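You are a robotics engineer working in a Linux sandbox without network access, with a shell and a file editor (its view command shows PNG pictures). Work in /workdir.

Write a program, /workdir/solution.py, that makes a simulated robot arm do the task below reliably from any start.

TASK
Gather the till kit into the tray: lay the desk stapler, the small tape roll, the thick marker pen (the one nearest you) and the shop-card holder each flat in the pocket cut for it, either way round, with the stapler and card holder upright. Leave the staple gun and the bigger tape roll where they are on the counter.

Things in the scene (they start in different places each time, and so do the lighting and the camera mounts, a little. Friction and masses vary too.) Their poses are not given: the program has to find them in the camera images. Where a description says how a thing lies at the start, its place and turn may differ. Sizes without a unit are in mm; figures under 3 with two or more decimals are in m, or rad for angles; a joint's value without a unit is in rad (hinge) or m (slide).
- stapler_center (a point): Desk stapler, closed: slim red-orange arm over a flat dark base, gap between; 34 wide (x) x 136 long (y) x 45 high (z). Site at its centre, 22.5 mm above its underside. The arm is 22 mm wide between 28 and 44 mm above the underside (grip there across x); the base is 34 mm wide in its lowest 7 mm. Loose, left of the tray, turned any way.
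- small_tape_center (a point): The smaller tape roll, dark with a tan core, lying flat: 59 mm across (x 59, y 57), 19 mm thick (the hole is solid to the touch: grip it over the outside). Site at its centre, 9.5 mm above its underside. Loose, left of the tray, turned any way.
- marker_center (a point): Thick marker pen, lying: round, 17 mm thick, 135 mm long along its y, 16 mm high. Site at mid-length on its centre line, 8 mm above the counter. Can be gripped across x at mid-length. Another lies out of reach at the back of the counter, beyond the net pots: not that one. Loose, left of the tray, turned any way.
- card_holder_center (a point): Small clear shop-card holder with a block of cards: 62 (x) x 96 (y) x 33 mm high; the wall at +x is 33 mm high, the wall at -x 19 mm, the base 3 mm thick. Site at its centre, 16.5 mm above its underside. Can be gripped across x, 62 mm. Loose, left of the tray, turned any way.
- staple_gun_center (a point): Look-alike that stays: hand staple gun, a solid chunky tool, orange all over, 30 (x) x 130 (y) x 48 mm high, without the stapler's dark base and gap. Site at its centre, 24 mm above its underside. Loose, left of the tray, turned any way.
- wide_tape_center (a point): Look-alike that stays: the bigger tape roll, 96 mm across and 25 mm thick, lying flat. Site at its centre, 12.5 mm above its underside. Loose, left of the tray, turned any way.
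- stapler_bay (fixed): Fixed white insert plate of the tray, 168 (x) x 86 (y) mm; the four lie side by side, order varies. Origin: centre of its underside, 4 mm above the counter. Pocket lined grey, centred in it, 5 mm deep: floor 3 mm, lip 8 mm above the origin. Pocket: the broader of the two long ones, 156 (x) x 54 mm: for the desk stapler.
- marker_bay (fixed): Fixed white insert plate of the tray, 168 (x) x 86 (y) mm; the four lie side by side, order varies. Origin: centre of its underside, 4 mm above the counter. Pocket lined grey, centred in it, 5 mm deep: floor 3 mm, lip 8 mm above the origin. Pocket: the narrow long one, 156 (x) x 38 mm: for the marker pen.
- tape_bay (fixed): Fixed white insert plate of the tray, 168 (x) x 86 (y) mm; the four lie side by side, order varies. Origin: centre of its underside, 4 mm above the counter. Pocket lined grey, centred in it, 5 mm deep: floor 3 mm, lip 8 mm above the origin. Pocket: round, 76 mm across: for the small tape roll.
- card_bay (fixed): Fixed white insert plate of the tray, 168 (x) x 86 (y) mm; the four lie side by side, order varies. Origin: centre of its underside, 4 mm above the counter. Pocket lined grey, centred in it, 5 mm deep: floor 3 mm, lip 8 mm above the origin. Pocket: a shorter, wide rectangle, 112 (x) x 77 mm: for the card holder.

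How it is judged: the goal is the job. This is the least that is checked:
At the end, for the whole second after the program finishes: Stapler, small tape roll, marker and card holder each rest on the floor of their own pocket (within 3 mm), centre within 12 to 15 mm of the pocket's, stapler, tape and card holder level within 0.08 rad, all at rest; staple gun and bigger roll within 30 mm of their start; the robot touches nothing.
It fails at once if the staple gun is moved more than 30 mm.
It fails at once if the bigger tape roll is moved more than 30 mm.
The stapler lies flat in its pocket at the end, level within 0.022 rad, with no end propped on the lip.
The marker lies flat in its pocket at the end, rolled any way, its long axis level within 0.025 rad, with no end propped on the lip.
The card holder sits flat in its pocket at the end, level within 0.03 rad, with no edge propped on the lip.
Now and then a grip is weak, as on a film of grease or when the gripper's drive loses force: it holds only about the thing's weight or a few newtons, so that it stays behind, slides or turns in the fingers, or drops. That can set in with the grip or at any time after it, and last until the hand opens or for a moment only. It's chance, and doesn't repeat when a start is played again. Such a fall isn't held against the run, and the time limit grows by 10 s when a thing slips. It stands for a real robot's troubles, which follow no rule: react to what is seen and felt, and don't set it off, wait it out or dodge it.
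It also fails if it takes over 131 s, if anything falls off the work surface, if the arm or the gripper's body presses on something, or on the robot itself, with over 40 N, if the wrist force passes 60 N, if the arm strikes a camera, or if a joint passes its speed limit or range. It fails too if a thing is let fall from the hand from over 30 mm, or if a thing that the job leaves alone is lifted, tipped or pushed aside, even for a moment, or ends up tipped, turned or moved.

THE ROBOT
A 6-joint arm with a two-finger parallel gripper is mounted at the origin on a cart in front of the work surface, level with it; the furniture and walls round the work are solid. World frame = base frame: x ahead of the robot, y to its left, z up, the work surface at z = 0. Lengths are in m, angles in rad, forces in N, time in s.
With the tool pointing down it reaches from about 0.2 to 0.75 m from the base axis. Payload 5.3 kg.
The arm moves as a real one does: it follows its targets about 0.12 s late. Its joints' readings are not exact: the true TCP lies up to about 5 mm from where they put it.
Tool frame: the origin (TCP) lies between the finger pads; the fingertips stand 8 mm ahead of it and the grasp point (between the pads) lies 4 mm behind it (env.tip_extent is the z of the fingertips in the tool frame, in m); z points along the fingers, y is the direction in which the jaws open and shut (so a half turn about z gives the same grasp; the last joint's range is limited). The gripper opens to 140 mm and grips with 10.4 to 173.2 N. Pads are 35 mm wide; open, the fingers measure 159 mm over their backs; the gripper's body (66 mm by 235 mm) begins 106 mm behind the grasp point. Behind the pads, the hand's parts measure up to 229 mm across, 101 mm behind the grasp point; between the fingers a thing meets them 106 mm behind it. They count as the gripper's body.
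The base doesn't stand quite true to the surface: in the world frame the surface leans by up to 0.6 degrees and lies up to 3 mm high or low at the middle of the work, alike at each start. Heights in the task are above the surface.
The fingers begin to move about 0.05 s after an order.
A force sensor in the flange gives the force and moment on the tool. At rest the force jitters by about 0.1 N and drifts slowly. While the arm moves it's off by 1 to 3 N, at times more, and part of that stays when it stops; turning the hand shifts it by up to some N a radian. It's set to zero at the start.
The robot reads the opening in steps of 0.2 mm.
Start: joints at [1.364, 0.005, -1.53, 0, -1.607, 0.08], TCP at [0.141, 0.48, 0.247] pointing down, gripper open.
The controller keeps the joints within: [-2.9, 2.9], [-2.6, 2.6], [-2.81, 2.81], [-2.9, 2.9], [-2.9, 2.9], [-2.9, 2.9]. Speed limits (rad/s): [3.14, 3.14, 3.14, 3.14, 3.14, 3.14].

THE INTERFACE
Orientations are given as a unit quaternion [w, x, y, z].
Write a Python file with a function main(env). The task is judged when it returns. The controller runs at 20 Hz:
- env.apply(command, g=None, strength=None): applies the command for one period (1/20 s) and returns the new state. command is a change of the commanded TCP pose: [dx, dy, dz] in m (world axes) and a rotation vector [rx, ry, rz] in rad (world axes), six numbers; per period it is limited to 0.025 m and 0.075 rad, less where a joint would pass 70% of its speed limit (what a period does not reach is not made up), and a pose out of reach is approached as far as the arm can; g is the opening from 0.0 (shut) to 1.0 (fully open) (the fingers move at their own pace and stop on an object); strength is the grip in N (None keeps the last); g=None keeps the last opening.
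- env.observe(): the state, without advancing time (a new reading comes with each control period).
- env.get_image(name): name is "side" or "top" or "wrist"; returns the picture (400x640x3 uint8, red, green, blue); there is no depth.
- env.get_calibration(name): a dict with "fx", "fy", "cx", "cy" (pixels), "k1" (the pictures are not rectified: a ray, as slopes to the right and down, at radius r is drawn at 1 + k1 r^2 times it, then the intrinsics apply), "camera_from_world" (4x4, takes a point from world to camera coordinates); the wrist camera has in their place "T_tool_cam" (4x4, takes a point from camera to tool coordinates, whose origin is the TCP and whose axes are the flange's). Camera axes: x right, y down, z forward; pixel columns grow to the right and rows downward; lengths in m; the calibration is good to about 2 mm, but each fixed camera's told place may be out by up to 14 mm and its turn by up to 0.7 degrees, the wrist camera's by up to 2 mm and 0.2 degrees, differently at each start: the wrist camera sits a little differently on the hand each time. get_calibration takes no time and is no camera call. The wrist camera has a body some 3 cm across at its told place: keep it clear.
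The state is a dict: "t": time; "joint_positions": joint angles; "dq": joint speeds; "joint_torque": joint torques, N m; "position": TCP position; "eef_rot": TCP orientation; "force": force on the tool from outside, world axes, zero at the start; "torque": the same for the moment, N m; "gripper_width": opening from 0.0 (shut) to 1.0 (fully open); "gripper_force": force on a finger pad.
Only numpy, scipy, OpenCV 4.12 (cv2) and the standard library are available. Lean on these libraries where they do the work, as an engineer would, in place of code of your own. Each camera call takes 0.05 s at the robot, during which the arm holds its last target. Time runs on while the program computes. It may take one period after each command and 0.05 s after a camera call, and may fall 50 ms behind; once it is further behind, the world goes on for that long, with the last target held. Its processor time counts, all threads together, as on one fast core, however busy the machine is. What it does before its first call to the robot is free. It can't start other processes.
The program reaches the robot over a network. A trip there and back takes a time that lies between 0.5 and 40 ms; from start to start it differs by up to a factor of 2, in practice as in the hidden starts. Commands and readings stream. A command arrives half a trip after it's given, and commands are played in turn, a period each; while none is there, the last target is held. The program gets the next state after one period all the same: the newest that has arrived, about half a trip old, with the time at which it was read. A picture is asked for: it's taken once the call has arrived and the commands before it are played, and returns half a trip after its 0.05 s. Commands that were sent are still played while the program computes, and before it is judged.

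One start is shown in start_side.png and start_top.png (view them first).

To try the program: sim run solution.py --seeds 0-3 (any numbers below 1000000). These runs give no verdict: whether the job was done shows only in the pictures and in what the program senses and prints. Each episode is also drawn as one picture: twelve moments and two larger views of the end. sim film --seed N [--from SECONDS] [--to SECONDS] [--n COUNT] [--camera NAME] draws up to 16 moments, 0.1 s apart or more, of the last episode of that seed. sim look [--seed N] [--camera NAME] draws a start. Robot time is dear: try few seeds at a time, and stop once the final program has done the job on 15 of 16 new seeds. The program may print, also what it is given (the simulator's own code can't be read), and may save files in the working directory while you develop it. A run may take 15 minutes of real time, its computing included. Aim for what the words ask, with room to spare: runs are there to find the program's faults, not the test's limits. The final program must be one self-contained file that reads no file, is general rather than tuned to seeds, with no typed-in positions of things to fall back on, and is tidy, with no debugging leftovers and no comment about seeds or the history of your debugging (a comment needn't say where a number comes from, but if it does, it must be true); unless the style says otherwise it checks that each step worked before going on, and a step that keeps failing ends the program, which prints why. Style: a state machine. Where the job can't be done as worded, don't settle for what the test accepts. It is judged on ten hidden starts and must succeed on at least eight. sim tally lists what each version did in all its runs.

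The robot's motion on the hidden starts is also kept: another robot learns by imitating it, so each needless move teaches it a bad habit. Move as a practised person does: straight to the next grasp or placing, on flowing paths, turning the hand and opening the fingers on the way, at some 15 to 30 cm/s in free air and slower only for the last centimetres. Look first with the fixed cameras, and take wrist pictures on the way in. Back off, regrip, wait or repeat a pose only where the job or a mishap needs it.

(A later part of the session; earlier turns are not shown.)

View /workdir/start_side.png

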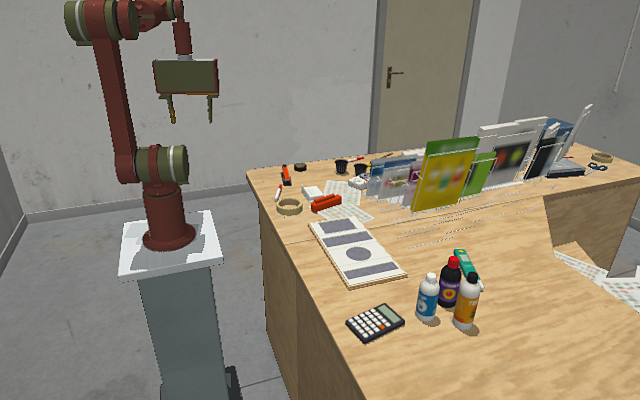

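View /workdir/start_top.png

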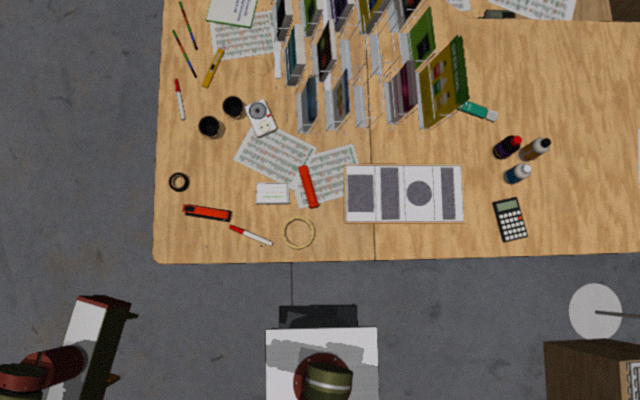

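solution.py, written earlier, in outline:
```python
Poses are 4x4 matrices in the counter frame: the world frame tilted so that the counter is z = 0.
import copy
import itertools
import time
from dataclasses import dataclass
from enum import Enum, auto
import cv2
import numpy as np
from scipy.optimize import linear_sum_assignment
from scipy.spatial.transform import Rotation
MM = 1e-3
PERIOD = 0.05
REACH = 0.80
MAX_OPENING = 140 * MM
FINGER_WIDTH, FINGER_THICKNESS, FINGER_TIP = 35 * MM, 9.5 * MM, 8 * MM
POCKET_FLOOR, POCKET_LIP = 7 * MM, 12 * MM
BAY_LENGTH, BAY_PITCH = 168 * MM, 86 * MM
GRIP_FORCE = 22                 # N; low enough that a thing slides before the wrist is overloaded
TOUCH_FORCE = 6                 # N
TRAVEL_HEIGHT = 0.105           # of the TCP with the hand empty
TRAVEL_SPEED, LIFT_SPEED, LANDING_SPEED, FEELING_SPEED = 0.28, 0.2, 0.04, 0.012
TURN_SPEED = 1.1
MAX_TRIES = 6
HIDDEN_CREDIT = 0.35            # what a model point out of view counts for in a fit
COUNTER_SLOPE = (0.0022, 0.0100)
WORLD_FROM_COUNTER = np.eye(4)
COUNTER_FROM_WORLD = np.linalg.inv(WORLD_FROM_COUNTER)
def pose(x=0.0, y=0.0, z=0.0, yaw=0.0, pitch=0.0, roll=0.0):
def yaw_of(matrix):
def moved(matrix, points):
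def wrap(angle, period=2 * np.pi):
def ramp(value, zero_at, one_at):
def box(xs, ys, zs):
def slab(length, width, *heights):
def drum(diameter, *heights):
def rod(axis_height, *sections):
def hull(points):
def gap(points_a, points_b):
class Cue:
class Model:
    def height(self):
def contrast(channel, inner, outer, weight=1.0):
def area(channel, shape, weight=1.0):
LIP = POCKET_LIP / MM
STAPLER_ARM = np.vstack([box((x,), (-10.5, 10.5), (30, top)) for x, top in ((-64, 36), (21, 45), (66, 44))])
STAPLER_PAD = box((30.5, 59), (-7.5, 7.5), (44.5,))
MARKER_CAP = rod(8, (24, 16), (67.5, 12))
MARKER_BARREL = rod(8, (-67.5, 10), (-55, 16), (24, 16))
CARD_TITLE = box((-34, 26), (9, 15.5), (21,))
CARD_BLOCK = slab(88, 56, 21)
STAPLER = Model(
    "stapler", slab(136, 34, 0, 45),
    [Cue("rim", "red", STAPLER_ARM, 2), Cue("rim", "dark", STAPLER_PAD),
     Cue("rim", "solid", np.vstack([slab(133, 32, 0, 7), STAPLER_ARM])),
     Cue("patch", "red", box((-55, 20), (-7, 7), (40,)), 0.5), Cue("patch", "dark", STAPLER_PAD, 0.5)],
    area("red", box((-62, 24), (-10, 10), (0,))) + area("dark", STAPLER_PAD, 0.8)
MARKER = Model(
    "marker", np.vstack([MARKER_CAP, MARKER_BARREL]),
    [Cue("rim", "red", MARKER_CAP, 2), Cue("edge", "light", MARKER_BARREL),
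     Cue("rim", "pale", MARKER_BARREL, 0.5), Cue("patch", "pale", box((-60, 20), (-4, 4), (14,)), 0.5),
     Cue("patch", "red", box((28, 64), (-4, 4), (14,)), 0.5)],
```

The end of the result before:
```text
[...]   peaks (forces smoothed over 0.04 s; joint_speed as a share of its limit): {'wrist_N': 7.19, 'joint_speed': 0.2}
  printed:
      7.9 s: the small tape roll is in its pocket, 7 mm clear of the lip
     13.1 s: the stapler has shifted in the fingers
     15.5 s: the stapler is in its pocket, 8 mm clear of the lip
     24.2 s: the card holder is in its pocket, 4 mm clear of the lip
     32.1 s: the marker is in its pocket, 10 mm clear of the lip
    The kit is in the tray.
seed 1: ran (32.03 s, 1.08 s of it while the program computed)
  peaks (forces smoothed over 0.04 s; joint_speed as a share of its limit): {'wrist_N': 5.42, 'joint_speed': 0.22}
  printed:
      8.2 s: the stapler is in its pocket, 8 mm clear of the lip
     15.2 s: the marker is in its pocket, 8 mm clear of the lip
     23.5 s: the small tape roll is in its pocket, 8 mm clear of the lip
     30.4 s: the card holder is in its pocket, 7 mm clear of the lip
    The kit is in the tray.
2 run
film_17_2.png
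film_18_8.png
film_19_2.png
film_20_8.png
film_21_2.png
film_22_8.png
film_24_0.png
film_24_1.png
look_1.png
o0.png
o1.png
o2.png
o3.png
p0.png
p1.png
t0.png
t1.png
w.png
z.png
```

```bash
cd /workdir/dev; cat > show.py <<'E'
import sys,pickle; sys.path.insert(0,'/workdir')
from solution import *
def load(s): return pickle.load(open(f'/workdir/data/r{s}.pkl','rb'))
if __name__=='__main__':
  log,pics,fits,cal=load(sys.argv[1]); o=[]
  for i,(st,n,im,s) in enumerate(pics):
    if n!='wrist': continue
    img=cv2.resize(im[20:330,120:520],None,fx=1.2,fy=1.2,interpolation=cv2.INTER_CUBIC)
    for k,_,name,g,sp,(T,sc),cam,cues in fits:
        if k!=i: continue
        d=np.linalg.inv(g)@T
        print(i,f"{s['t']:.1f}",st,name,list(sp),(d[:3,3]*1000).round(1),Rotation.from_matrix(d[:3,:3]).as_rotvec().round(3),round(sc,2))
        pic=Picture(im,cal['wrist'],cam)
        for c in cues: cv2.polylines(img,[np.int32(((hull(pic.project(moved(T,c)))-(120,20)+.5)*1.2-.5)*16)],True,(255,0,255) if 'pitch' in sp else (0,255,255),1,cv2.LINE_AA,4)
    cv2.putText(img,f"{i} {st} {s['t']:.1f}",(5,20),0,.6,(255,255,0),2); o.append(img)
  while len(o)%4: o.append(o[0]*0)
  cv2.imwrite('/workdir/pics/z.png',np.vstack([np.hstack(o[i:i+4]) for i in range(0,len(o),4)])[...,::-1])
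E
cat > trace.py <<'E'
from show import *
log,*_=load(sys.argv[1]); a,b=float(sys.argv[2]),float(sys.argv[3])
for st,c,g,s in log:
    if a<s['t']<b: print(f"{s['t']:.2f} {st:6s}",(c[:3]*20000).round(0),round(c[5]*20,2),((COUNTER_FROM_WORLD[:3,:3]@s['position'])*1000).round(1),s['force'].round(1),s['torque'][:2].round(2),f"{g*140:.0f} {s['gripper_width']*140:.1f} {s['gripper_force']:.1f}")
E
python3 show.py 0; python3 trace.py 0 8 16
```

View /workdir/pics/z.png

View /workdir/pics/film_24_0.png

```text
1 3.4 reach small tape roll ['x', 'y', 'yaw'] [-7.  -1.4  0. ] [0. 0. 0.] 0.83
2 6.1 carry small tape roll ['x', 'y'] [-0.4 -0.2  0. ] [ 0. -0.  0.] 0.71
2 6.1 carry small tape roll ['x', 'z', 'pitch'] [ 0.3  0.  -1.2] [-0.   -0.07  0.  ] 0.78
2 6.1 carry tray ['x', 'y', 'yaw'] [1.2 0.5 0. ] [0.    0.    0.005] 0.58
3 7.9 check tray ['x', 'y', 'yaw'] [ 0.2 -0.5  0. ] [0. 0. 0.] 0.66
3 7.9 check small tape roll ['x', 'y', 'yaw'] [0.5 0.5 0. ] [ 0.  0. -0.] 0.68
4 9.9 reach stapler ['x', 'y', 'yaw'] [4.  1.3 0. ] [0.    0.    0.004] 0.83
5 13.0 carry stapler ['x', 'y'] [-3.7  0.4  0. ] [-0. -0.  0.] 0.71
5 13.0 carry stapler ['x', 'z', 'pitch'] [0.9 0.  4.2] [-0.    -0.055  0.   ] 0.84
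5 13.0 carry tray ['x', 'y', 'yaw'] [ 0.3 -0.8  0. ] [ 0.     0.    -0.001] 0.55
6 15.5 check tray ['x', 'y', 'yaw'] [-0.3  1.8  0. ] [ 0.     0.    -0.003] 0.53
6 15.5 check stapler ['x', 'y', 'yaw'] [ 2.7 -0.5  0. ] [0.    0.    0.004] 0.78
7 17.8 reach card holder ['x', 'y', 'yaw'] [ 3.5 -0.3  0. ] [0.    0.    0.012] 0.63
7 17.8 reach card holder ['x', 'y', 'yaw'] [-3.8 -0.3  0. ] [ 0.     0.    -0.006] 0.52
8 22.2 carry card holder ['x', 'y'] [ 0.8 -0.6 -0. ] [-0.  0. -0.] 0.61
8 22.2 carry card holder ['x', 'z', 'pitch'] [-0.5  0.   1.5] [-0.    -0.085  0.   ] 0.64
8 22.2 carry tray ['x', 'y', 'yaw'] [-0.8  2.1  0. ] [0.    0.    0.001] 0.57
9 24.1 check tray ['x', 'y', 'yaw'] [ 0.5 -3.5  0. ] [0.    0.    0.001] 0.69
9 24.1 check card holder ['x', 'y', 'yaw'] [-1.5  0.5  0. ] [0.    0.    0.005] 0.6
10 26.8 reach marker ['x', 'y', 'yaw'] [-1.1  1.1  0. ] [0.    0.    0.008] 0.85
11 30.1 carry marker ['x', 'y'] [-1.2  0.8  0. ] [ 0. -0.  0.] 0.87
11 30.1 carry marker ['x', 'z', 'pitch'] [ 1.4 -0.  -6.1] [ 0.    -0.119  0.   ] 0.85
11 30.1 carry tray ['x', 'y', 'yaw'] [0.5 1.1 0. ] [0.    0.    0.005] 0.66
12 32.0 check tray ['x', 'y', 'yaw'] [ 0.2 -0.2  0. ] [ 0.     0.    -0.003] 0.68
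12 32.0 check marker ['x', 'y', 'yaw'] [ 0.7 -0.9  0. ] [0.    0.    0.014] 0.82
8.04 reach  [ -5.  19. 150.] 0.05 [ 515.2 -286.    90.9] [ 6.7 -8.  -0.8] [-0.35 -0.3 ] 46 67.1 0.0
8.09 reach  [-11.  51. 120.] 0.13 [ 514.6 -285.7   94.8] [ 6.  -7.7 -2.1] [-0.33 -0.21] 46 59.4 0.0
8.14 reach  [-20.  91.  85.] 0.23 [ 514.  -285.3  100.8] [ 5.7 -8.4 -1. ] [-0.33 -0.22] 46 50.7 0.0
8.19 reach  [-29. 136.  49.] 0.35 [ 513.5 -285.   107.7] [ 6.3 -9.1  0.5] [-0.48 -0.24] 46 47.6 0.0
8.24 reach  [-39. 181.  18.] 0.46 [ 512.9 -283.3  114.1] [  6.2 -10.4   1.3] [-0.58 -0.23] 46 46.7 0.0
8.29 reach  [-48. 222.  -2.] 0.56 [ 513.  -279.7  119.9] [  6.5 -10.4   0.3] [-0.56 -0.19] 46 46.2 0.0
8.34 reach  [-54. 253.  -7.] 0.64 [ 513.7 -273.9  124.9] [  7.1 -11.2   3.3] [-0.61 -0.35] 46 46.2 0.0
8.39 reach  [-58. 270.  -8.] 0.68 [ 512.4 -265.   126.9] [  6.9 -10.    1.9] [-0.51 -0.31] 46 45.9 0.0
8.44 reach  [-59. 274.  -8.] 0.69 [ 509.5 -253.7  127.3] [ 6.  -9.4  0.5] [-0.45 -0.25] 46 45.9 0.0
8.49 reach  [-59. 274.  -8.] 0.69 [ 505.8 -240.8  127.1] [ 6.2 -7.9  0.5] [-0.38 -0.23] 46 45.9 0.0
8.54 reach  [-59. 274.  -8.] 0.69 [ 501.8 -227.2  126.7] [ 6.3 -7.4 -0.2] [-0.32 -0.22] 46 45.9 0.0
8.59 reach  [-59. 274.  -8.] 0.69 [ 498.1 -213.3  126.2] [ 5.7 -7.1 -0.9] [-0.27 -0.16] 46 45.9 0.0
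8.64 reach  [-59. 274.  -8.] 0.69 [ 495.3 -199.7  125.8] [ 6.  -8.  -0.2] [-0.26 -0.22] 46 45.9 0.0
8.69 reach  [-59. 274.  -8.] 0.69 [ 492.4 -186.   125.4] [ 5.9 -6.8 -0.1] [-0.27 -0.22] 46 45.9 0.0
8.74 reach  [-59. 274.  -8.] 0.69 [ 489.5 -172.3  124.9] [ 6.7 -6.2  0.2] [-0.25 -0.2 ] 46 45.9 0.0
8.79 reach  [-59. 274.  -8.] 0.69 [ 486.7 -158.6  124.4] [ 6.7 -5.9 -0.3] [-0.25 -0.21] 46 45.9 0.0
8.84 reach  [-59. 274.  -8.] 0.69 [ 483.8 -144.9  123.9] [ 5.5 -5.6 -0.5] [-0.23 -0.22] 46 45.9 0.0
8.89 reach  [-59. 274.  -8.] 0.69 [ 480.9 -131.3  123.4] [ 5.4 -6.2 -0.1] [-0.23 -0.2 ] 46 45.9 0.0
8.94 reach  [-59. 274.  -8.] 0.69 [ 478.  -117.6  122.9] [ 4.7 -5.8 -0.3] [-0.22 -0.19] 46 45.9 0.0
8.99 reach  [-59. 274.  -8.] 0.69 [ 475.1 -103.9  122.4] [ 5.4 -5.7  1. ] [-0.2 -0.2] 46 45.9 0.0
9.04 reach  [-59. 274.  -8.] 0.69 [472.2 -90.3 121.9] [ 5.2 -5.   0.5] [-0.2 -0.2] 46 45.9 0.0
9.09 reach  [-59. 274.  -8.] 0.69 [469.3 -76.6 121.4] [ 4.8 -5.   0.5] [-0.19 -0.19] 46 45.9 0.0
9.14 reach  [-59. 274.  -8.] 0.69 [466.4 -62.9 120.9] [ 6.  -4.3  0.6] [-0.19 -0.19] 46 45.9 0.0
9.19 reach  [-59. 274.  -8.] 0.69 [463.5 -49.2 120.4] [ 5.4 -5.2 -0.1] [-0.19 -0.19] 46 45.9 0.0
9.24 reach  [-59. 274.  -8.] 0.69 [460.6 -35.5 119.8] [ 5.2 -3.6 -0.5] [-0.16 -0.18] 46 45.9 0.0
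9.29 reach  [-59. 274.  -8.] 0.69 [457.7 -21.8 119.3] [ 5.7 -3.8 -0.9] [-0.16 -0.2 ] 46 45.9 0.0
9.34 reach  [-59. 274.  -8.] 0.69 [454.8  -8.2 118.8] [ 5.6 -3.1 -0.2] [-0.16 -0.19] 46 45.9 0.0
9.39 reach  [-59. 274.  -8.] 0.69 [451.9   5.5 118.3] [ 3.6 -3.3  0.4] [-0.14 -0.16] 46 45.9 0.0
9.44 reach  [-59. 274.  -8.] 0.69 [449.   19.2 117.8] [ 4.3 -2.4  1.1] [-0.14 -0.14] 46 45.9 0.0
9.49 reach  [-59. 274.  -8.] 0.69 [446.   32.9 117.3] [ 3.4 -2.5  0.3] [-0.13 -0.15] 46 45.9 0.0
9.54 reach  [-59. 274.  -8.] 0.69 [443.1  46.6 116.8] [ 4.3 -2.6 -1. ] [-0.12 -0.13] 46 45.9 0.0
9.59 reach  [-59. 274.  -8.] 0.69 [440.2  60.3 116.3] [ 5.1 -2.7  0.6] [-0.11 -0.15] 46 45.9 0.0
9.64 reach  [-59. 274.  -8.] 0.69 [437.3  74.  115.7] [ 5.2 -3.5  0.5] [-0.12 -0.14] 46 45.9 0.0
9.69 reach  [-59. 274.  -8.] 0.69 [434.4  87.7 115.2] [ 4.1 -2.1 -0.2] [-0.1  -0.14] 46 45.9 0.0
9.74 reach  [-59. 274.  -8.] 0.69 [431.4 101.4 114.7] [ 3.2 -1.7 -0.7] [-0.09 -0.12] 46 45.9 0.0
9.79 reach  [-59. 274.  -8.] 0.69 [428.5 115.2 114.6] [ 3.1 -0.9  0.2] [-0.06 -0.17] 46 45.9 0.0
9.84 reach  [-59. 274.  -8.] 0.69 [425.3 128.8 114.5] [ 3.3 -1.1  0.8] [-0.06 -0.14] 46 45.9 0.0
9.98 reach  [-59. 274.  -8.] 0.69 [415.2 162.1 112.2] [ 0.6  3.6 -1. ] [0.38 0.05] 46 45.9 0.0
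10.03 reach  [-58. 269. -13.] 0.68 [413.9 167.3 111.8] [ 2.1 -1.8 -0.6] [-0.26 -0.03] 46 45.9 0.0
10.08 reach  [-55. 245. -41.] 0.64 [413.  173.9 111.4] [ 3.2 -3.2  0. ] [-0.38 -0.17] 46 45.9 0.0
10.13 reach  [-48. 206. -86.] 0.57 [411.2 183.7 110.8] [ 3.1 -2.2 -0.7] [-0.24 -0.13] 46 45.9 0.0
10.18 reach  [ -40.  161. -136.] 0.47 [409.  195.3 109.6] [1.6 0.2 1. ] [-0.02 -0.05] 46 45.9 0.0
10.23 reach  [ -30.  117. -178.] 0.36 [406.7 206.7 107.2] [0.5 1.3 2. ] [ 0.08 -0.03] 46 45.9 0.0
10.28 reach  [ -20.   78. -200.] 0.24 [404.7 216.9 103. ] [-0.8  0.  -0.5] [0.04 0.16] 46 45.9 0.0
10.33 reach  [ -11.   46. -201.] 0.13 [404.5 226.2  98.3] [1.8 1.4 2.1] [ 0.18 -0.06] 46 45.9 0.0
10.38 reach  [  -4.   20. -189.] 0.05 [404.5 233.4  91.5] [1.1 1.8 1.6] [ 0.19 -0.04] 46 45.9 0.0
10.43 reach  [  -0.    4. -157.] 0.01 [403.9 238.1  82.7] [1.2 1.4 0.6] [ 0.13 -0.01] 46 45.9 0.0
10.48 reach  [   0.    1. -120.] 0.0 [403.2 240.7  73.2] [1.  1.  0.1] [0.09 0.03] 46 45.9 0.0
10.53 reach  [  0.   1. -84.] 0.0 [402.8 242.1  64.2] [ 1.   0.2 -0.6] [0.02 0.02] 46 45.9 0.0
10.58 reach  [  0.   1. -55.] 0.0 [402.5 242.6  56.4] [ 0.6 -0.  -0.7] [-0.02  0.01] 46 45.9 0.0
10.63 reach  [  0.   0. -37.] 0.0 [402.4 242.8  49.8] [ 1.6 -0.9 -0.6] [-0.03 -0.03] 46 45.9 0.0
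10.68 reach  [  0.   0. -25.] 0.0 [402.3 242.8  44.4] [ 1.5 -0.  -0.2] [-0.02 -0.03] 46 45.9 0.0
10.73 reach  [  0.   0. -11.] 0.0 [402.  242.7  40.1] [ 0.9 -0.4 -0.8] [-0.04 -0.  ] 46 45.9 0.0
10.78 reach  [ 0.  0. -1.] 0.0 [401.6 242.6  37. ] [ 0.4 -0.5 -0.4] [-0.04 -0.01] 46 45.9 0.0
10.83 reach  [0. 0. 0.] 0.0 [401.3 242.5  34.7] [ 0.7 -0.3 -0.4] [-0.04 -0.01] 46 45.9 0.0
10.88 reach  [0. 0. 0.] 0.0 [401.  242.4  33.2] [ 0.7 -0.   0.2] [-0.03 -0.02] 46 45.9 0.0
10.93 grip   [0. 0. 0.] 0.0 [400.8 242.4  32.4] [ 1.  -0.3 -0.5] [-0.04 -0.02] 0 45.9 0.0
10.98 grip   [0. 0. 0.] 0.0 [400.6 242.4  31.8] [ 1.2 -0.1 -0.1] [-0.04 -0.02] 0 45.7 0.0
11.03 grip   [0. 0. 0.] 0.0 [400.5 242.3  31.4] [ 0.7  0.1 -0.1] [-0.01  0.01] 0 37.8 0.0
11.08 grip   [0. 0. 0.] 0.0 [400.5 242.1  31.2] [ 1.  -0.4 -0.4] [-0.04 -0.03] 0 25.3 0.0
11.13 grip   [0. 0. 0.] 0.0 [400.6 242.   31.1] [-0.8  0.2  4. ] [0.16 0.34] 0 21.4 22.0
11.18 carry  [-0. -0.  7.] 0.0 [400.6 242.   31.1] [0.1 0.3 4.1] [0.08 0.13] 0 21.4 22.0
11.23 carry  [-0. -0. 43.] 0.0 [400.6 242.   31.1] [-0.1  0.5  4.6] [0.08 0.15] 0 21.4 22.0
11.28 carry  [-0. -1. 98.] 0.0 [400.7 242.   31.1] [-0.1  0.1  4.5] [0.07 0.16] 0 21.4 22.0
11.33 carry  [ -0.  -2. 154.] 0.0 [400.6 242.   31.1] [-0.3  0.3  4.6] [0.07 0.15] 0 21.4 22.0
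11.38 carry  [ -0.  -2. 192.] -0.0 [400.5 241.9  31.1] [ 3.5  1.6 -1.4] [ 0.25 -0.54] 0 21.4 22.0
11.43 carry  [  2. -11. 195.] -0.03 [398.4 240.4  33. ] [ 0.8 -0.7 -7.1] [-0.12  0.01] 0 21.4 22.0
11.48 carry  [  9. -34. 162.] -0.1 [396.9 239.4  38.9] [-0.3 -0.9 -5.5] [-0.15  0.1 ] 0 21.4 22.0
11.53 carry  [ 20. -68. 107.] -0.2 [396.9 239.5  47.3] [ 0.5 -0.5 -2.7] [-0.04 -0.04] 0 21.4 22.0
11.58 carry  [  32. -109.   50.] -0.33 [397.3 239.9  56.1] [ 0.2  1.4 -1.5] [ 0.15 -0.01] 0 21.4 22.0
11.63 carry  [  45. -153.    9.] -0.46 [398.  239.1  63.8] [-0.   1.6  0.1] [0.24 0.04] 0 21.4 22.0
11.68 carry  [  58. -196.   -2.] -0.59 [399.2 236.2  69.9] [0.3 1.7 0.5] [0.25 0.05] 0 21.4 22.0
11.73 carry  [  68. -232.   -2.] -0.7 [401.2 231.1  74. ] [ 1.   1.6 -0.3] [0.26 0.04] 0 21.4 22.0
11.78 carry  [  76. -257.   -2.] -0.78 [404.3 224.1  76.9] [ 0.5  0.8 -1.5] [0.15 0.1 ] 0 21.4 22.0
11.83 carry  [  79. -268.   -3.] -0.81 [409.1 215.7  79.6] [ 0.8  1.5 -1. ] [ 0.24 -0.04] 0 21.4 22.0
11.88 carry  [  79. -269.   -3.] -0.81 [414.  205.4  81.3] [ 1.6  0.6 -1.4] [ 0.18 -0.11] 0 21.4 22.0
11.93 carry  [  79. -269.   -3.] -0.81 [418.2 193.2  81.9] [ 3.2 -0.3 -1.5] [ 0.05 -0.07] 0 21.4 22.0
11.98 carry  [  79. -269.   -3.] -0.81 [422.2 180.1  82.1] [ 2.5 -0.5 -1.7] [-0.03 -0.03] 0 21.4 22.0
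12.03 carry  [  79. -269.   -3.] -0.81 [426.3 166.6  82.1] [ 2.2 -1.  -2.7] [-0.03 -0.07] 0 21.4 22.0
12.08 carry  [  79. -269.   -3.] -0.81 [430.4 153.1  82.1] [ 3.  -0.5 -2.1] [-0.06 -0.09] 0 21.4 22.0
12.13 carry  [  79. -269.   -3.] -0.81 [434.4 139.5  82.2] [ 2.9 -1.1 -2.5] [-0.07 -0.07] 0 21.4 22.0
12.18 carry  [  79. -269.   -3.] -0.81 [438.5 125.9  82.3] [ 3.9 -0.9 -1.6] [-0.07 -0.14] 0 21.4 22.0
12.23 carry  [  79. -269.   -3.] -0.81 [442.2 112.1  82.4] [ 3.6 -1.  -1.7] [-0.06 -0.14] 0 21.4 22.0
12.28 carry  [  79. -269.   -3.] -0.81 [445.4  98.3  82.5] [ 4.  -1.4 -2.6] [-0.1  -0.14] 0 21.4 22.0
12.33 carry  [  79. -269.   -3.] -0.81 [448.2  84.5  82.3] [ 3.3 -1.6 -1.6] [-0.11 -0.01] 0 21.4 22.0
12.38 carry  [  79. -269.   -3.] -0.81 [451.3  70.8  82.1] [ 3.  -1.7 -2.8] [-0.13 -0.06] 0 21.4 22.0
12.43 carry  [  79. -269.   -3.] -0.81 [455.   57.2  82.1] [ 3.8 -1.6 -1.7] [-0.1  -0.12] 0 21.4 22.0
12.48 carry  [  79. -269.   -3.] -0.81 [458.8  43.7  82.2] [ 4.2 -1.5 -1.5] [-0.11 -0.15] 0 21.4 22.0
12.53 carry  [  79. -269.   -3.] -0.81 [462.7  30.3  82.4] [ 4.5 -1.  -1.5] [-0.12 -0.14] 0 21.4 22.0
12.58 carry  [  79. -269.   -3.] -0.81 [466.6  16.9  82.4] [ 5.  -2.5 -2.3] [-0.15 -0.16] 0 21.4 22.0
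12.63 carry  [  79. -269.   -3.] -0.81 [470.5   3.4  82.5] [ 4.3 -2.7 -1.2] [-0.13 -0.15] 0 21.4 22.0
12.68 carry  [  79. -269.   -3.] -0.81 [474.5 -10.   82.6] [ 4.7 -4.1 -2.2] [-0.16 -0.15] 0 21.4 22.0
12.73 carry  [  79. -269.   -3.] -0.81 [478.5 -23.4  82.6] [ 4.7 -4.2 -1.6] [-0.16 -0.15] 0 21.4 22.0
12.78 carry  [  79. -269.   -3.] -0.81 [482.5 -36.8  82.6] [ 4.6 -4.  -1.7] [-0.17 -0.17] 0 21.4 22.0
12.83 carry  [  79. -269.   -3.] -0.81 [486.6 -50.2  82.7] [ 4.7 -4.3 -1.4] [-0.19 -0.18] 0 21.4 22.0
12.88 carry  [  79. -269.   -3.] -0.81 [490.8 -63.7  82.8] [ 4.9 -4.1 -1.8] [-0.17 -0.16] 0 21.4 22.0
12.93 carry  [  79. -269.   -3.] -0.81 [495.1 -77.1  82.8] [ 5.6 -5.1 -2.1] [-0.19 -0.16] 0 21.4 22.0
13.08 carry  [  79. -269.   -3.] -0.81 [ 505.6 -112.3   82.8] [ 8.3 -9.8 -1.5] [-0.76 -0.4 ] 0 21.4 22.0
13.13 place  [  78. -268.   -3.] -0.81 [ 506.5 -117.1   82.7] [ 5.1 -3.4 -1.7] [ 0.1 -0.1] 0 21.4 22.0
13.18 place  [  73. -262.   -2.] -0.8 [ 507.9 -123.5   82.6] [ 4.3 -2.1 -1.8] [0.21 0.01] 0 21.4 22.0
13.23 place  [  62. -240.   -2.] -0.73 [ 511.  -133.4   82.7] [ 5.5 -4.2 -2.5] [-0.01 -0.13] 0 21.4 22.0
13.28 place  [  49. -206.   -2.] -0.63 [ 514.7 -145.2   82.8] [ 5.9 -6.2 -2.7] [-0.2  -0.22] 0 21.4 22.0
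13.33 place  [  37. -165.   -2.] -0.51 [ 518.3 -157.4   82.8] [ 6.5 -7.3 -2.1] [-0.34 -0.25] 0 21.4 22.0
13.38 place  [  27. -121.   -1.] -0.37 [ 521.3 -169.    82.7] [ 6.9 -8.5 -2.6] [-0.44 -0.28] 0 21.4 22.0
13.43 place  [ 19. -78. -18.] -0.24 [ 523.7 -179.3   82.6] [ 6.1 -8.8 -1.4] [-0.52 -0.28] 0 21.4 22.0
13.48 place  [ 12. -40. -68.] -0.12 [ 525.5 -187.7   82.5] [ 5.7 -8.9 -1.7] [-0.53 -0.24] 0 21.4 22.0
13.53 place  [   4.  -13. -124.] -0.04 [ 526.9 -194.2   82.1] [ 6.5 -8.8 -1.7] [-0.54 -0.26] 0 21.4 22.0
13.58 place  [   1.    0. -159.] -0.0 [ 527.3 -198.5   80.6] [  7.9 -10.1   0. ] [-0.58 -0.44] 0 21.4 22.0
13.63 place  [   0.    1. -149.] 0.0 [ 525.9 -200.5   77.2] [ 1.4 -8.  -3.5] [-0.28  0.38] 0 21.4 22.0
13.68 place  [   0.    1. -103.] 0.0 [ 527.8 -202.4   73.2] [ 6.6 -8.6  0.4] [-0.4  -0.24] 0 21.4 22.0
13.73 place  [  0.   1. -50.] 0.0 [ 530.  -203.7   67.3] [ 7.6 -8.6 -0.7] [-0.41 -0.41] 0 21.4 22.0
13.78 place  [  0.   0. -16.] 0.0 [ 530.4 -204.    60.7] [ 6.7 -8.3 -2.4] [-0.33 -0.3 ] 0 21.4 22.0
13.83 place  [  0.   0. -12.] 0.0 [ 529.9 -204.    55. ] [ 5.4 -8.6 -3.8] [-0.32 -0.2 ] 0 21.4 22.0
13.88 place  [  0.   0. -12.] 0.0 [ 529.4 -203.7   51.3] [ 5.6 -8.1 -3.6] [-0.3  -0.18] 0 21.4 22.0
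13.93 place  [  0.   0. -12.] 0.0 [ 529.2 -203.2   49.1] [ 5.5 -8.  -2.6] [-0.3  -0.19] 0 21.4 22.0
13.98 place  [  0.   0. -12.] 0.0 [ 529.3 -203.    47.8] [ 5.7 -7.9 -1.6] [-0.3 -0.2] 0 21.4 22.0
14.03 place  [  0.   0. -12.] 0.0 [ 529.3 -203.    47. ] [ 5.9 -7.7 -1.9] [-0.29 -0.22] 0 21.4 22.0
14.08 place  [  0.   0. -12.] 0.0 [ 529.3 -203.    46.2] [ 5.9 -7.9 -1.5] [-0.31 -0.22] 0 21.4 22.0
14.13 place  [  0.   0. -12.] 0.0 [ 529.2 -203.    45.5] [ 6.1 -7.9 -1.9] [-0.31 -0.2 ] 0 21.4 22.0
14.18 place  [  0.   0. -12.] 0.0 [ 529.2 -202.9   44.8] [ 6.1 -8.1 -1.6] [-0.31 -0.21] 0 21.4 22.0
14.23 place  [  0.   0. -12.] 0.0 [ 529.1 -202.9   44.1] [ 5.8 -8.1 -1.6] [-0.3 -0.2] 0 21.4 22.0
14.28 place  [  0.   0. -12.] 0.0 [ 529.1 -202.9   43.5] [ 5.9 -8.1 -1.8] [-0.31 -0.21] 0 21.4 22.0
14.33 place  [  0.   0. -12.] 0.0 [ 529.  -202.9   42.8] [ 6.  -8.1 -1.8] [-0.32 -0.19] 0 21.4 22.0
14.38 place  [  0.   0. -12.] 0.0 [ 529.  -202.9   42.1] [ 6.  -8.4 -1.9] [-0.31 -0.21] 0 21.4 22.0
14.43 place  [  0.   0. -12.] 0.0 [ 529.  -202.9   41.5] [ 6.1 -8.6 -2.3] [-0.33 -0.21] 0 21.4 22.0
14.48 place  [  0.   0. -12.] 0.0 [ 528.9 -202.8   40.8] [ 6.  -8.2 -1.7] [-0.33 -0.22] 0 21.4 22.0
14.53 place  [  0.   0. -12.] 0.0 [ 528.9 -202.8   40.2] [ 6.3 -8.2 -1.5] [-0.32 -0.21] 0 21.4 22.0
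14.58 place  [  0.   0. -12.] 0.0 [ 528.9 -202.8   39.5] [ 6.2 -8.1 -2.3] [-0.34 -0.21] 0 21.4 22.0
14.63 place  [  0.   0. -12.] 0.0 [ 528.9 -202.8   38.9] [ 6.  -8.6 -2.1] [-0.33 -0.21] 0 21.4 22.0
14.68 place  [  0.   0. -12.] 0.0 [ 528.9 -202.9   38.6] [ 5.4 -7.7  5. ] [-0.26 -0.1 ] 0 21.4 22.0
14.73 place  [-0. -1. 52.] 0.0 [ 529.1 -202.9   38.6] [ 3.7 -7.6  7.3] [-0.21  0.3 ] 33 21.4 22.0
14.78 place  [0. 0. 0.] 0.0 [ 529.6 -203.1   38.6] [ 6.2 -8.1  1.5] [-0.32 -0.23] 33 21.6 0.0
14.83 place  [0. 0. 0.] 0.0 [ 529.7 -203.1   38.5] [ 6.5 -8.4  0.3] [-0.34 -0.28] 33 28.4 0.0
14.88 check  [-0. -0.  4.] 0.0 [ 529.7 -203.1   38.5] [ 6.2 -8.3  0.1] [-0.32 -0.22] 33 31.5 0.0
14.93 check  [-0. -0. 23.] 0.0 [ 529.6 -203.1   38.5] [ 6.3 -8.2 -0.2] [-0.32 -0.21] 33 32.7 0.0
14.98 check  [-0. -1. 55.] 0.0 [ 529.6 -203.    38.5] [ 6.  -8.  -0.3] [-0.31 -0.21] 33 33.2 0.0
15.03 check  [-0. -1. 93.] 0.0 [ 529.6 -203.1   38.5] [ 6.2 -8.3 -0.2] [-0.31 -0.19] 33 33.4 0.0
15.08 check  [ -0.  -1. 130.] 0.0 [ 529.5 -203.    38.5] [ 7.8 -8.3 -0. ] [-0.38 -0.42] 33 33.4 0.0
15.13 check  [ -0.  -2. 157.] 0.0 [ 527.4 -202.3   38.7] [ 5.1 -7.9 -2.2] [-0.32 -0.19] 33 33.4 0.0
15.18 check  [ -0.  -2. 169.] 0.0 [ 525.3 -201.6   41.2] [ 5.2 -7.3 -3.4] [-0.29 -0.11] 33 33.4 0.0
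15.23 check  [ -0.  -2. 170.] 0.0 [ 524.9 -201.4   47. ] [ 6.  -7.9 -3. ] [-0.3  -0.18] 33 33.4 0.0
15.28 check  [ -0.  -2. 170.] 0.0 [ 525.6 -201.5   55.2] [ 6.2 -7.9 -1.7] [-0.34 -0.22] 33 33.4 0.0
15.33 check  [ -0.  -2. 170.] 0.0 [ 526.6 -201.8   64.5] [ 5.8 -7.7 -0.9] [-0.32 -0.24] 33 33.4 0.0
15.38 check  [ -0.  -2. 168.] 0.0 [ 527.3 -202.1   73.6] [ 6.  -8.9 -0.1] [-0.34 -0.24] 33 33.4 0.0
15.53 check  [ -0.  -2. 151.] 0.0 [ 528.3 -202.5   97.1] [ 6.  -8.5  2.1] [-0.34 -0.24] 33 33.4 0.0
15.58 reach  [ -1.   2. 121.] -0.0 [ 528.5 -202.6  100.5] [ 6.9 -8.6 -0.8] [-0.35 -0.29] 86 33.4 0.0
15.63 reach  [-3. 20. 83.] -0.0 [ 528.  -202.4  104.1] [ 6.4 -8.1 -2.2] [-0.33 -0.2 ] 86 33.9 0.0
15.68 reach  [-8. 52. 45.] -0.01 [ 527.8 -202.3  109.3] [ 6.7 -7.8 -0.9] [-0.29 -0.21] 86 41.6 0.0
15.73 reach  [-14.  93.  14.] -0.01 [ 528.  -202.3  114.9] [ 7.2 -8.1  0.8] [-0.34 -0.25] 86 54.1 0.0
15.78 reach  [-21. 138.  -2.] -0.02 [ 527.9 -202.1  119.6] [ 6.5 -9.9  0.9] [-0.56 -0.21] 86 68.3 0.0
15.83 reach  [-28. 184.  -4.] -0.03 [ 527.6 -200.1  122.7] [ 4.3 -9.6 -1.5] [-0.48  0.01] 86 79.6 0.0
15.88 reach  [-34. 224.  -5.] -0.03 [ 528.9 -196.3  126. ] [  8.  -10.9   1.3] [-0.63 -0.36] 86 83.7 0.0
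15.93 reach  [-39. 256.  -6.] -0.04 [ 528.8 -189.7  127.7] [  7.5 -10.6   1.1] [-0.59 -0.33] 86 85.1 0.0
15.98 reach  [-42. 274.  -6.] -0.04 [ 527.1 -180.3  127.8] [  6.6 -10.    0.2] [-0.5  -0.24] 86 85.6 0.0
```

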